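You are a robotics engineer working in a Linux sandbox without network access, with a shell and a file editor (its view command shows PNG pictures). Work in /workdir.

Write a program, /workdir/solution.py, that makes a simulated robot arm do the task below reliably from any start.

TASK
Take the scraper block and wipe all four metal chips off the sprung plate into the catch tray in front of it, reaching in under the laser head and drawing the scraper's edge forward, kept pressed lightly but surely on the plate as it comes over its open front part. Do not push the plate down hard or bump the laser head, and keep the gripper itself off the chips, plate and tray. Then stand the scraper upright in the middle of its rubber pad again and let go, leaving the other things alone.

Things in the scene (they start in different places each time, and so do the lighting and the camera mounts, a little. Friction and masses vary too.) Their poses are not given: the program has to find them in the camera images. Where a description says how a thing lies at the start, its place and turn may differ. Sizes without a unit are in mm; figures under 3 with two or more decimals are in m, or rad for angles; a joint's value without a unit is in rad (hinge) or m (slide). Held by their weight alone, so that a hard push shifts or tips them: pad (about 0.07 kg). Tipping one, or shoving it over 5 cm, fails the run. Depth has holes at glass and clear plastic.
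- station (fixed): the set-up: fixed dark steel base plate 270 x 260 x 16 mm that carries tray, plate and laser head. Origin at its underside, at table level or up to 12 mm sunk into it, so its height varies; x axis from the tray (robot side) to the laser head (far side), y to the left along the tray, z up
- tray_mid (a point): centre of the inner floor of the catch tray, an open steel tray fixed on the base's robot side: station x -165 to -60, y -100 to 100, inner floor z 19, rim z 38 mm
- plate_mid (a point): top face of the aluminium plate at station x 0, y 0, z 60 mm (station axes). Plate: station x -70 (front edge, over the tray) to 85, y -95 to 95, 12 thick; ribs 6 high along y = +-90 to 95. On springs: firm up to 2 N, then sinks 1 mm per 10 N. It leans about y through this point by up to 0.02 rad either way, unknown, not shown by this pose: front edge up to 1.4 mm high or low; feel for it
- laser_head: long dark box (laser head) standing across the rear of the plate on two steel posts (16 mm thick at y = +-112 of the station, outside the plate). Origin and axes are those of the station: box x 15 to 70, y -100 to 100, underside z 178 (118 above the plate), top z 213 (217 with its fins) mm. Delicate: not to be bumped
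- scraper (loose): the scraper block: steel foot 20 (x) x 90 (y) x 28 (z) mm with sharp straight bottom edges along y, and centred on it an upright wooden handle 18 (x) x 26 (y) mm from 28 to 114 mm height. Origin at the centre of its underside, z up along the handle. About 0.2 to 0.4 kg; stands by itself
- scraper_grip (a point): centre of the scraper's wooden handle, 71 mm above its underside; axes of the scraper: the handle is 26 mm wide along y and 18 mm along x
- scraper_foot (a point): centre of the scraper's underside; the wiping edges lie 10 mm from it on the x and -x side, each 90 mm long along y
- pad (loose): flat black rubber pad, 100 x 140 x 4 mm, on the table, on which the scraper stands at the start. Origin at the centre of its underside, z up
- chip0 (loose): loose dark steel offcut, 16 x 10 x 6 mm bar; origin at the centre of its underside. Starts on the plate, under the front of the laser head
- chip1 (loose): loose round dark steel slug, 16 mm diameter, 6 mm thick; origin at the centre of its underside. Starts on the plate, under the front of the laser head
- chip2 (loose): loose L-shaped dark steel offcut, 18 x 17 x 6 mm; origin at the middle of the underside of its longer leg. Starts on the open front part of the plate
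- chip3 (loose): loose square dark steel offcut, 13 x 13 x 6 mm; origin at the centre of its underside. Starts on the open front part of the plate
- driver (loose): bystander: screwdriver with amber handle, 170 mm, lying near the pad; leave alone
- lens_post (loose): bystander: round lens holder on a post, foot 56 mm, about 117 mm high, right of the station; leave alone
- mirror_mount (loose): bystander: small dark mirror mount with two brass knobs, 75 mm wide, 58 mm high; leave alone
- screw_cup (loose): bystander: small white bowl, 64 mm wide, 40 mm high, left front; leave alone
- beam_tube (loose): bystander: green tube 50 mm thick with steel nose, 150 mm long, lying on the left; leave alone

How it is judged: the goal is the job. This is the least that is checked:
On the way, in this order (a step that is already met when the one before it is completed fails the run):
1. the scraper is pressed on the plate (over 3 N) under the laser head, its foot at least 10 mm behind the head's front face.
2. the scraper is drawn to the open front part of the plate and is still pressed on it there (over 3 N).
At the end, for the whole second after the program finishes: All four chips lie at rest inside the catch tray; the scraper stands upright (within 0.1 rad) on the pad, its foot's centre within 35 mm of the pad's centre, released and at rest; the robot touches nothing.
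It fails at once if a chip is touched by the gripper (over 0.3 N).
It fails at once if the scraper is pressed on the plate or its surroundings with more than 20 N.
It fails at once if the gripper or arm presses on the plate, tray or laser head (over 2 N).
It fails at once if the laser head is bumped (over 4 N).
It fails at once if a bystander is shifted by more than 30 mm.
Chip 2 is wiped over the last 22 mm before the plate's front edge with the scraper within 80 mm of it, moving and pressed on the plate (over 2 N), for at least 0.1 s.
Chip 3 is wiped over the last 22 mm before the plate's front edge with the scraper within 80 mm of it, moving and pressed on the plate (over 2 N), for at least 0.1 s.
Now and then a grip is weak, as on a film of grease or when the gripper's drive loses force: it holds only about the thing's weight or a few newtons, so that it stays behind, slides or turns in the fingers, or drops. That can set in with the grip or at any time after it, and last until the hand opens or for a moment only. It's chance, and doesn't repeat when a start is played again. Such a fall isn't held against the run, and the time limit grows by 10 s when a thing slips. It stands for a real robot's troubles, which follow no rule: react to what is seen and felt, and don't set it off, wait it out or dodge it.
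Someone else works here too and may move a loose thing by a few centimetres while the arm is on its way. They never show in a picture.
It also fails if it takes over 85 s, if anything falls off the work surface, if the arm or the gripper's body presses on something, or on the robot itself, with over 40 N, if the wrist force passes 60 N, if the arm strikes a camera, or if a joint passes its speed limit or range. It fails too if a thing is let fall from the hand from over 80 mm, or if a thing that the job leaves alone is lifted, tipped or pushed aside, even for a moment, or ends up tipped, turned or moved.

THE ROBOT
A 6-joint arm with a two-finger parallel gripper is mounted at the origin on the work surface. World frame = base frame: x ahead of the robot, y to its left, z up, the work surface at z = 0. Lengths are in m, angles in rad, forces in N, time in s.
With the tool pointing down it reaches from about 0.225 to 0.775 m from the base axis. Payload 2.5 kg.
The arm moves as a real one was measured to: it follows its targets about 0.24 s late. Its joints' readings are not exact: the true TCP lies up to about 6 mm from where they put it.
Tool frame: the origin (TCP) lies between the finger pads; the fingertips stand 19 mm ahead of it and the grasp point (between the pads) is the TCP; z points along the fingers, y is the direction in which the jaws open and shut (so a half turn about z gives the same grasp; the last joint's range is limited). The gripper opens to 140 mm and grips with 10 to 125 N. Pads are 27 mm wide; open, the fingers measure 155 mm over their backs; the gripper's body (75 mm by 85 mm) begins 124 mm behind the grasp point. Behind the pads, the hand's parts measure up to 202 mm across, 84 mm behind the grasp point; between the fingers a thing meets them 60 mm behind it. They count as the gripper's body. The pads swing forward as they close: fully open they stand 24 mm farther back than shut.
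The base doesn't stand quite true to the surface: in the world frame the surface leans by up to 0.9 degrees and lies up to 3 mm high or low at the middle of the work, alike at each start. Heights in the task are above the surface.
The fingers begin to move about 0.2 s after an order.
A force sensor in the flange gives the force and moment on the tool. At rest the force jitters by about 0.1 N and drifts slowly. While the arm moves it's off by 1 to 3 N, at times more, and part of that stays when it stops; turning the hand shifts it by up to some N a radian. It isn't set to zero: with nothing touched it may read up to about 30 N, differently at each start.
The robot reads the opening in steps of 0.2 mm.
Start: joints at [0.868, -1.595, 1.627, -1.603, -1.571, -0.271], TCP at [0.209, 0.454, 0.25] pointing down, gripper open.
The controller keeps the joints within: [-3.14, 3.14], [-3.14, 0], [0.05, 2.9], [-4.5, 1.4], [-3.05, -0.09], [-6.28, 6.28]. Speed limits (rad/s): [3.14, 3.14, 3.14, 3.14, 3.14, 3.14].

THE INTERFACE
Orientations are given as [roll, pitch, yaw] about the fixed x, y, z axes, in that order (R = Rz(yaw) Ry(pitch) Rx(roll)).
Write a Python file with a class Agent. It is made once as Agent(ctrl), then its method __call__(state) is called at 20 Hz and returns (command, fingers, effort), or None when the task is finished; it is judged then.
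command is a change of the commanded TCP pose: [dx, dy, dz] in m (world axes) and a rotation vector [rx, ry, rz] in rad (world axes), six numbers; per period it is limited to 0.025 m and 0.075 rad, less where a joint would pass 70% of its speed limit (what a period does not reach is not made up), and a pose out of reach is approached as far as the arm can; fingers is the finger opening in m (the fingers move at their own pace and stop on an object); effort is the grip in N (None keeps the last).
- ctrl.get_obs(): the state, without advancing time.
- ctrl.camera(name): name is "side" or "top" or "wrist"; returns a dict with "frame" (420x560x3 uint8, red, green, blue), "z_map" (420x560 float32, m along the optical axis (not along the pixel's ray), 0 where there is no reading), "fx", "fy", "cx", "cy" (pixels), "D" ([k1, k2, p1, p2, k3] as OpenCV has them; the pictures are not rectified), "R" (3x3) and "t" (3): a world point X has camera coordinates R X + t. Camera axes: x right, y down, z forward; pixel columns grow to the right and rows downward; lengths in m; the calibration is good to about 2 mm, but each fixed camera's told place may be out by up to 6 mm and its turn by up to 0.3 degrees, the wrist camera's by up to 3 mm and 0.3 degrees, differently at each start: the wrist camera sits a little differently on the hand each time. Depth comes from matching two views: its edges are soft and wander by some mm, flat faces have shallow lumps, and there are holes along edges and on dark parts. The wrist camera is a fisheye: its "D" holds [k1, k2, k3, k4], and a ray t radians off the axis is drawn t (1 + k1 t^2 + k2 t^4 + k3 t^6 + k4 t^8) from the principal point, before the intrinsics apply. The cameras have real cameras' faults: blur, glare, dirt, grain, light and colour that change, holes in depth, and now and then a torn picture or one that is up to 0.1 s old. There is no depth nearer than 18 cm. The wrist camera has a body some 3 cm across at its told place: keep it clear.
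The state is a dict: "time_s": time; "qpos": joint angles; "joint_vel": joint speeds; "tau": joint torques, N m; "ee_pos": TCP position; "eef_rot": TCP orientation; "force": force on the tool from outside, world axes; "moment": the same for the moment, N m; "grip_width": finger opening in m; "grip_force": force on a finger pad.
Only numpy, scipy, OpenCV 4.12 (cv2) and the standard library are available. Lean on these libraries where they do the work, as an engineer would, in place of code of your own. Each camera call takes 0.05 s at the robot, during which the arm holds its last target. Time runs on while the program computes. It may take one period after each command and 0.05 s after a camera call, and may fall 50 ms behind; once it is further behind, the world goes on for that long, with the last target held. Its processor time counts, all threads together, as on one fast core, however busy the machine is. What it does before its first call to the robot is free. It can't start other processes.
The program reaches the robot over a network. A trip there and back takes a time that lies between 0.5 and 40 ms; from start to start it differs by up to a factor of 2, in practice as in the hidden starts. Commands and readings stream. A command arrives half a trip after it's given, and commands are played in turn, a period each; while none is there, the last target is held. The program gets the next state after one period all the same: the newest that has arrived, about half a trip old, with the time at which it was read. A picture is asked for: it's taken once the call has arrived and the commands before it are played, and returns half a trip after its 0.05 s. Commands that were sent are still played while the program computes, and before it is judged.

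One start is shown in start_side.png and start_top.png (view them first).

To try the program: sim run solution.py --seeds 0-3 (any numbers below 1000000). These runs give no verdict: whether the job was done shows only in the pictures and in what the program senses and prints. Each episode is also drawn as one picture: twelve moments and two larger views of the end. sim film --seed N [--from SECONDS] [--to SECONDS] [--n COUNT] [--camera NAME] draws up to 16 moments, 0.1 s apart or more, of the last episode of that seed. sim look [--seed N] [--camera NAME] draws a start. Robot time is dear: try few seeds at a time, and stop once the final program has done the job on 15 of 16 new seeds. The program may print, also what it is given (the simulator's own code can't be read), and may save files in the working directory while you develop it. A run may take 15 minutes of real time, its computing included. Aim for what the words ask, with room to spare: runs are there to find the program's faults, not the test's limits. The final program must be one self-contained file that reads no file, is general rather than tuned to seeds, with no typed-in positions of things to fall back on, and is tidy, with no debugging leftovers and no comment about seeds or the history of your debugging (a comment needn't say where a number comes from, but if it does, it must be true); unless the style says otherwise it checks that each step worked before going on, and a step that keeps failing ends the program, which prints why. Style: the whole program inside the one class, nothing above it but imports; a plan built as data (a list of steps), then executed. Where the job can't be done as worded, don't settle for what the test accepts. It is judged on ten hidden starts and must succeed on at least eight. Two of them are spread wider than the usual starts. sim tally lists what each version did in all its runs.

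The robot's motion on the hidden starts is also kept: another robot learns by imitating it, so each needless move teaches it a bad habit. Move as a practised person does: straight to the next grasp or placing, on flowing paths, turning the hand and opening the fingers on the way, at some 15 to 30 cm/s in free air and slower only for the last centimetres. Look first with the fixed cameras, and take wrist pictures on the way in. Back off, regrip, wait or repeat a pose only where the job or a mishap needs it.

View /workdir/start_side.png

View /workdir/start_top.png

```bash
cd /workdir; ls -la; sim --help; sim run --help; sim look --help; sim film --help; python -V; nproc; python -c "import matplotlib"
```

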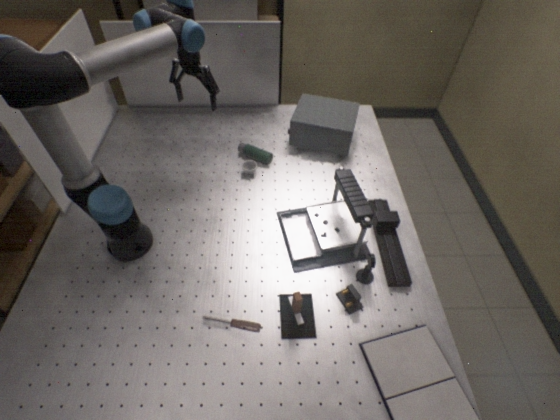

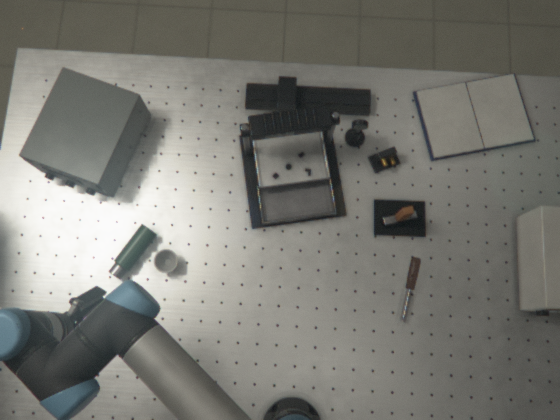

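```text
total 644
drwxr-xr-x  3 agent agent   4096 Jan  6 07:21 .
drwxr-xr-x 23 root  root    4096 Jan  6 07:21 ..
drwxr-xr-x  2 agent agent   4096 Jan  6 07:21 pics
-rw-r--r--  1 agent agent 339034 Jan  1  1970 start_side.png
-rw-r--r--  1 agent agent 306510 Jan  1  1970 start_top.png
usage: sim [-h] {run,look,film,tally} ...

positional arguments:
  {run,look,film,tally}

options:
  -h, --help            show this help message and exit
usage: sim run [-h] [--seeds SEEDS] [--film] program

positional arguments:
  program

options:
  -h, --help     show this help message and exit
  --seeds SEEDS
  --film
usage: sim look [-h] [--seed SEED] [--camera CAMERA]

options:
  -h, --help       show this help message and exit
  --seed SEED
  --camera CAMERA
usage: sim film [-h] [--seed SEED] [--from START] [--to STOP] [--n N]
                [--camera CAMERA]

options:
  -h, --help       show this help message and exit
  --seed SEED
  --from START
  --to STOP
  --n N
  --camera CAMERA
Python 3.13.15
4
Traceback (most recent call last):
  File "<string>", line 1, in <module>
    import matplotlib
ModuleNotFoundError: No module named 'matplotlib'
```

```bash
cd /workdir; mkdir -p dev data; cat > dev/grab.py <<'E'
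import numpy as np, pickle, time, glob
class Agent:
    def __init__(s, ctrl):
        s.c=ctrl
    def __call__(s, st):
        d={'st':st}
        for n in ('top','side','wrist'):
            d[n]=[s.c.camera(n) for i in range(3)]
        k=len(glob.glob('/workdir/data/start_*.pkl'))
        pickle.dump(d,open('/workdir/data/start_%d.pkl'%k,'wb'))
        print(k,st)
        for n in ('top','side','wrist'):
            print(n,{a:b for a,b in d[n][0].items() if a not in('frame','z_map')})
        return None
E
sim run dev/grab.py --seeds 0-0; ls data pics; sim tally
```

```text
seed 0: ran (1.81 s)
  peaks (forces smoothed over 0.04 s; joint_speed as a share of its limit): {'wrist_N': 0.02, 'joint_speed': 0.0}
  printed:
    0 {'time_s': 0.0, 'qpos': array([ 0.867696, -1.5945  ,  1.6272  , -1.6035  , -1.5708  , -0.271308]), 'joint_vel': array([ 6.17619506e-04, -2.70492144e-04, -9.45940246e-04, -3.88915951e-04,
           -1.30786989e-03,  9.65811448e-06]), 'tau': array([-2.03302057e-01, -2.22993541e+01, -2.37198152e+01, -2.64780588e+00,
            3.86365985e-03,  1.48042923e-03]), 'ee_pos': array([0.20925256, 0.45411647, 0.25019886]), 'eef_rot': array([ 3.14158813e+00, -2.55445470e-06,  1.13900400e+00]), 'force': array([ 2.94527907,  4.81158119, -8.00522422]), 'moment': array([ 0.11374836, -0.16091845, -0.05430476]), 'grip_force': 0.0, 'grip_width': 0.140008}
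    top {'fx': 530.0749999999999, 'fy': 530.0749999999999, 'cx': 275.3, 'cy': 219.9125, 'D': array([0.0078, 0.    , 0.    , 0.    , 0.    ]), 'R': array([[-0.00724976, -0.99993758,  0.00850108],
           [-0.98267223,  0.0055495 , -0.18526868],
           [ 0.18520994, -0.00969693, -0.98265113]]), 't': array([0.05764208, 0.50958239, 1.31185919])}
    side {'fx': 344.45250000000004, 'fy': 343.56, 'cx': 272.12375, 'cy': 211.46875, 'D': array([-0.05142,  0.05377, -0.00019,  0.00067, -0.01749]), 'R': array([[ 0.99902809, -0.04400491, -0.00253788],
           [-0.03497852, -0.75643743, -0.6531301 ],
           [ 0.02682119,  0.65258409, -0.75724146]]), 't': array([-0.50417795,  0.10269597,  1.14184473])}
    wrist {'fx': 216.56949999999998, 'fy': 216.62199999999999, 'cx': 279.199, 'cy': 207.568, 'D': array([-0.02238,  0.00092, -0.00021, -0.00045]), 'R': array([[ 9.07600088e-01, -4.19835747e-01,  1.61041136e-04],
           [-4.10887540e-01, -8.88176968e-01,  2.05701492e-01],
           [-8.62178066e-02, -1.86760862e-01, -9.78614771e-01]]), 't': array([0.00385787, 0.46263542, 0.56245622])}
1 run
data:
start_0.pkl

pics:
version 1, dev/grab.py: 1 runs, on seeds 0; peak wrist force 0 N, highest fall 0 mm, largest shift of a thing to be left alone 0 mm
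The program as it stands hasn't run.
```

```bash
cd /workdir; cat > dev/u.py <<'E'
import numpy as np, cv2, pickle
from scipy.spatial.transform import Rotation as Rot
def rays(c, fish):
    K=np.array([[c['fx'],0,c['cx']],[0,c['fy'],c['cy']],[0,0,1]])
    u,v=np.meshgrid(np.arange(560.),np.arange(420.))
    p=np.stack([u,v],-1).reshape(-1,1,2)
    n=cv2.fisheye.undistortPoints(p,K,np.array(c['D'])) if fish else cv2.undistortPoints(p,K,np.array(c['D']))
    return np.concatenate([n.reshape(420,560,2),np.ones((420,560,1))],-1)
def cloud(c):
    r=rays(c,len(c['D'])==4)
    P=(r*c['z_map'][...,None]-c['t'])@c['R']
    return P,c['z_map']>0
def proj(c,X):
    Y=X.reshape(-1,3)@c['R'].T+c['t']
    K=np.array([[c['fx'],0,c['cx']],[0,c['fy'],c['cy']],[0,0,1]])
    if len(c['D'])==4: p=cv2.fisheye.projectPoints(Y[:,None],np.zeros(3),np.zeros(3),K,np.array(c['D']))[0]
    else: p=cv2.projectPoints(Y,np.zeros(3),np.zeros(3),K,np.array(c['D']))[0]
    return p.reshape(X.shape[:-1]+(2,))
def hcol(c,lo=-0.02,hi=0.23):
    P,m=cloud(c)
    h=cv2.applyColorMap(np.uint8(np.clip((P[...,2]-lo)/(hi-lo),0,1)*255),cv2.COLORMAP_TURBO); h[~m]=0
    return h
def pair(c,box=None,s=2,**k):
    a=c['frame'][...,::-1]; h=hcol(c,**k)
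    if box: x0,y0,x1,y1=box; a=a[y0:y1,x0:x1]; h=h[y0:y1,x0:x1]
    return np.hstack([cv2.resize(a,None,fx=s,fy=s,interpolation=cv2.INTER_CUBIC),cv2.resize(h,None,fx=s,fy=s,interpolation=cv2.INTER_NEAREST)])
E
cat > dev/a.py <<'E'
from u import *
d=pickle.load(open('data/start_0.pkl','rb'))
st=d['st'];R=Rot.from_euler('xyz',st['eef_rot']).as_matrix()
for n in('top','side','wrist'):
    c=d[n][0];print(n,-c['R'].T@c['t'])
print(R.T@(-c['R'].T@c['t']-st['ee_pos']));print(R.T@c['R'].T)
cv2.imwrite('data/a.png',np.vstack([pair(d['top'][0],(220,60,460,260),4),pair(d['side'][0],(230,150,470,350),4)]))
cv2.imwrite('data/b.png',np.vstack([pair(d[n][0],None,1.5) for n in ('top','wrist')]))
E
python dev/a.py; for s in 1 2 3 4 5 6; do sim look --seed $s --camera top; done; ls pics
```

View /workdir/data/a.png

View /workdir/data/b.png

```text
top [0.258201   0.06753156 1.38301956]
side [ 0.47665446 -0.68965293  0.93044646]
wrist [0.23508347 0.5175666  0.45526255]
[ 0.06843723 -0.00309283 -0.20506352]
[[-1.47201586e-03 -9.78613149e-01 -2.05704004e-01]
 [ 9.99998904e-01 -1.47273282e-03 -1.49625386e-04]
 [-1.56521669e-04 -2.05703999e-01  9.78614245e-01]]
picture: /workdir/pics/look_1.png
picture: /workdir/pics/look_2.png
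picture: /workdir/pics/look_3.png
picture: /workdir/pics/look_4.png
picture: /workdir/pics/look_5.png
picture: /workdir/pics/look_6.png
look_1.png
look_2.png
look_3.png
look_4.png
look_5.png
look_6.png
```

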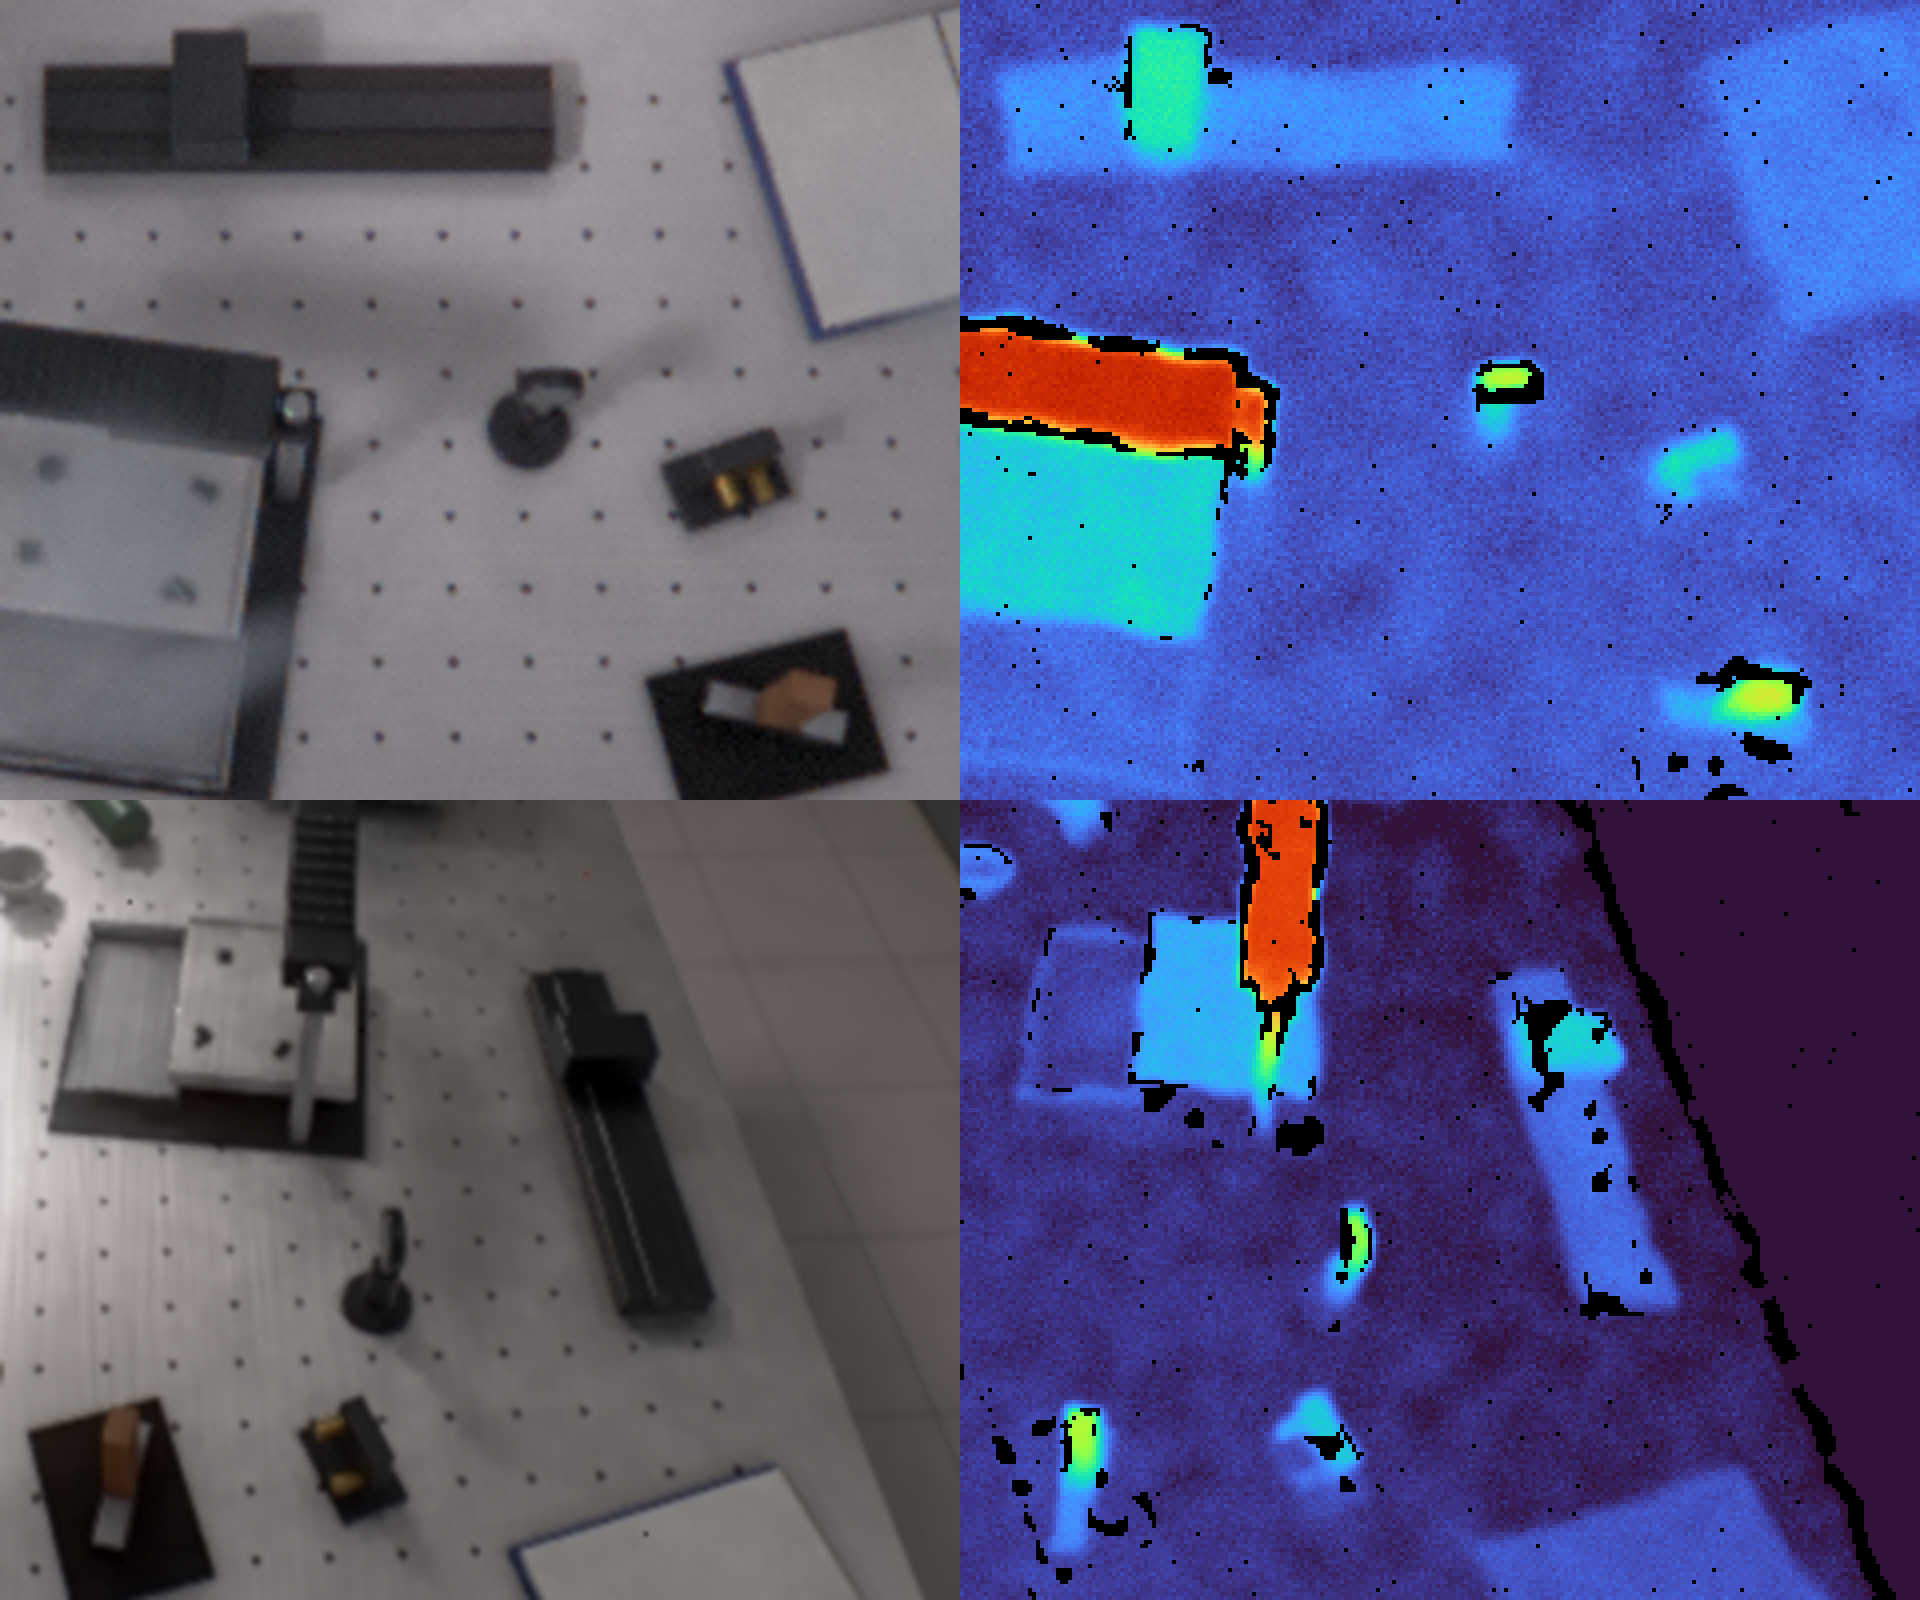

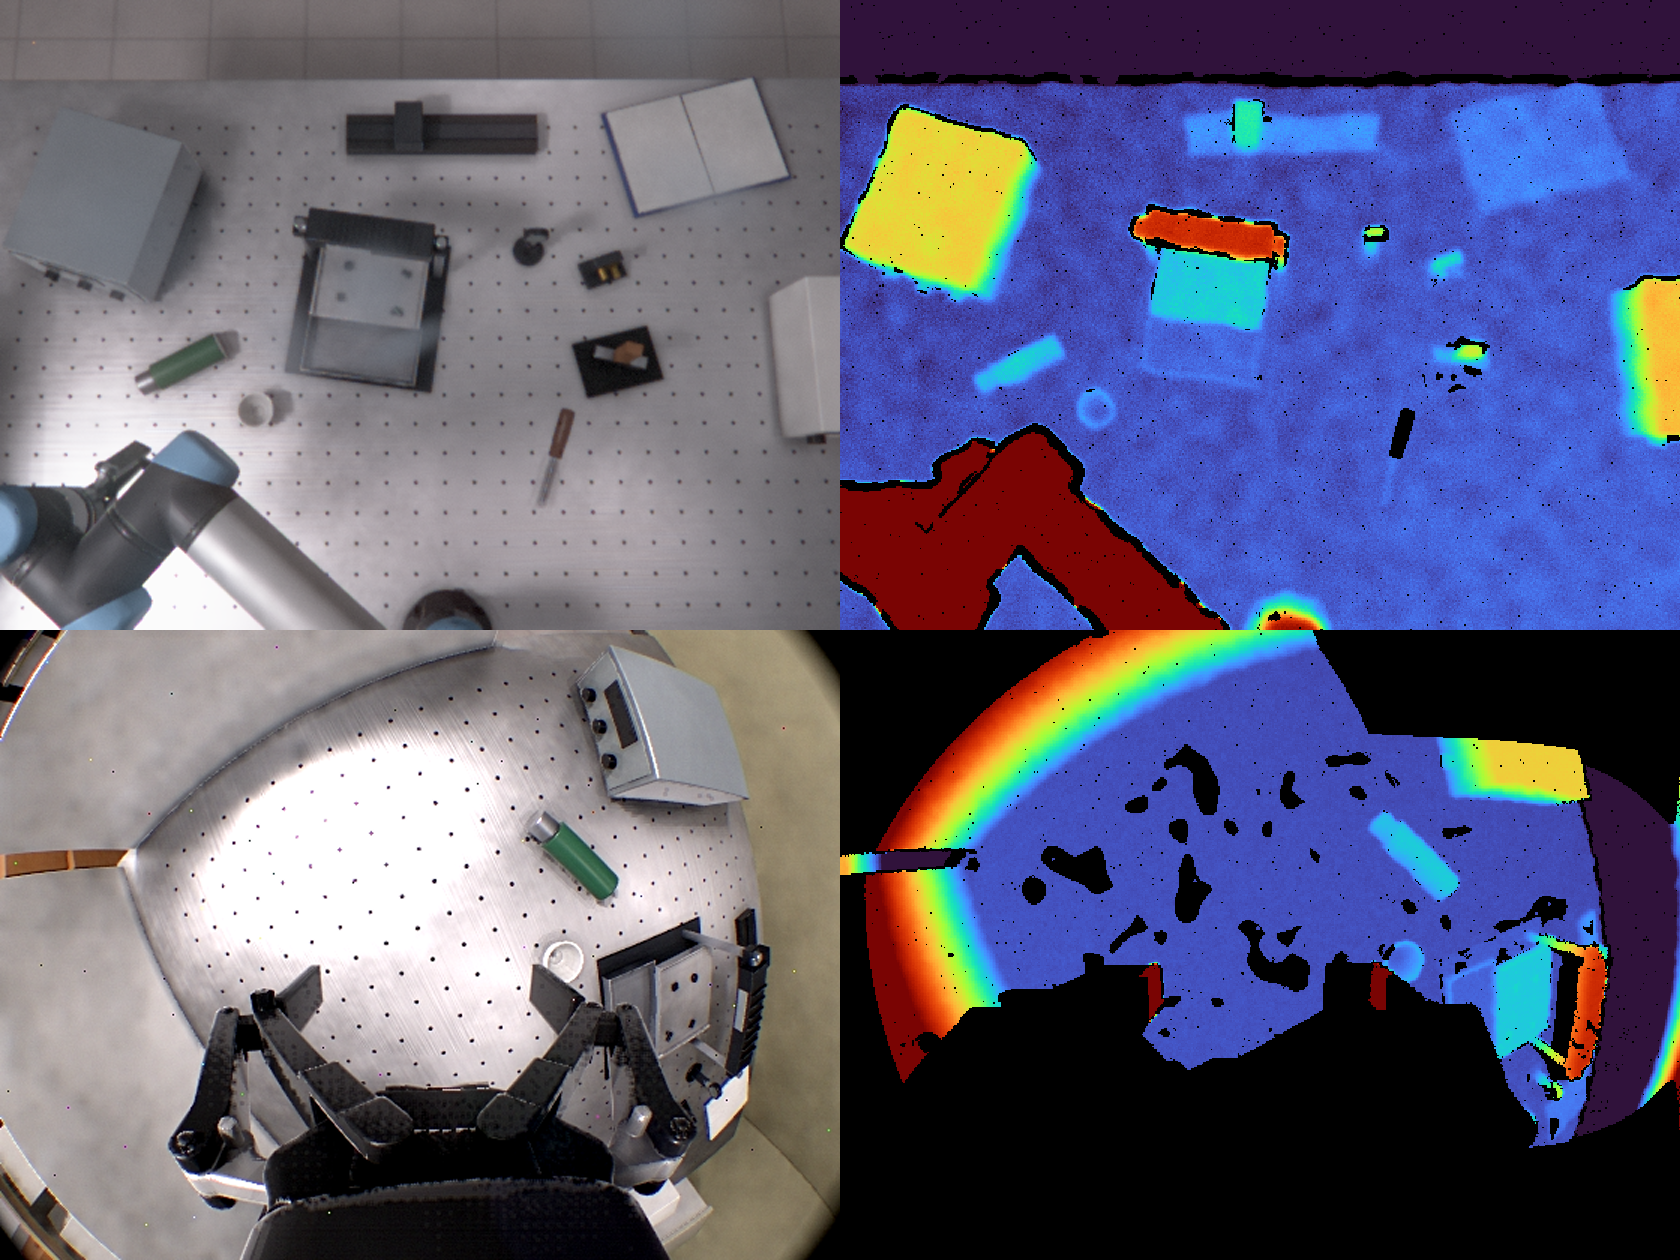

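```bash
cd /workdir; for s in 7 8 9 10 11 12; do sim look --seed $s --camera top >/dev/null; done; python -c "
import cv2,numpy as np
I=[cv2.imread('pics/look_%d.png'%i) for i in range(1,13)];print(I[0].shape)
I=[cv2.resize(i[40:340,140:500],None,fx=1.4,fy=1.4,interpolation=cv2.INTER_CUBIC) for i in I]
cv2.imwrite('data/a.png',np.vstack([np.hstack(I[k:k+4]) for k in (0,4,8)]))"; sim tally
```

View /workdir/data/a.png

```text
(420, 560, 3)
version 1, dev/grab.py: 1 runs, on seeds 0; peak wrist force 0 N, highest fall 0 mm, largest shift of a thing to be left alone 0 mm
The program as it stands hasn't run.
```

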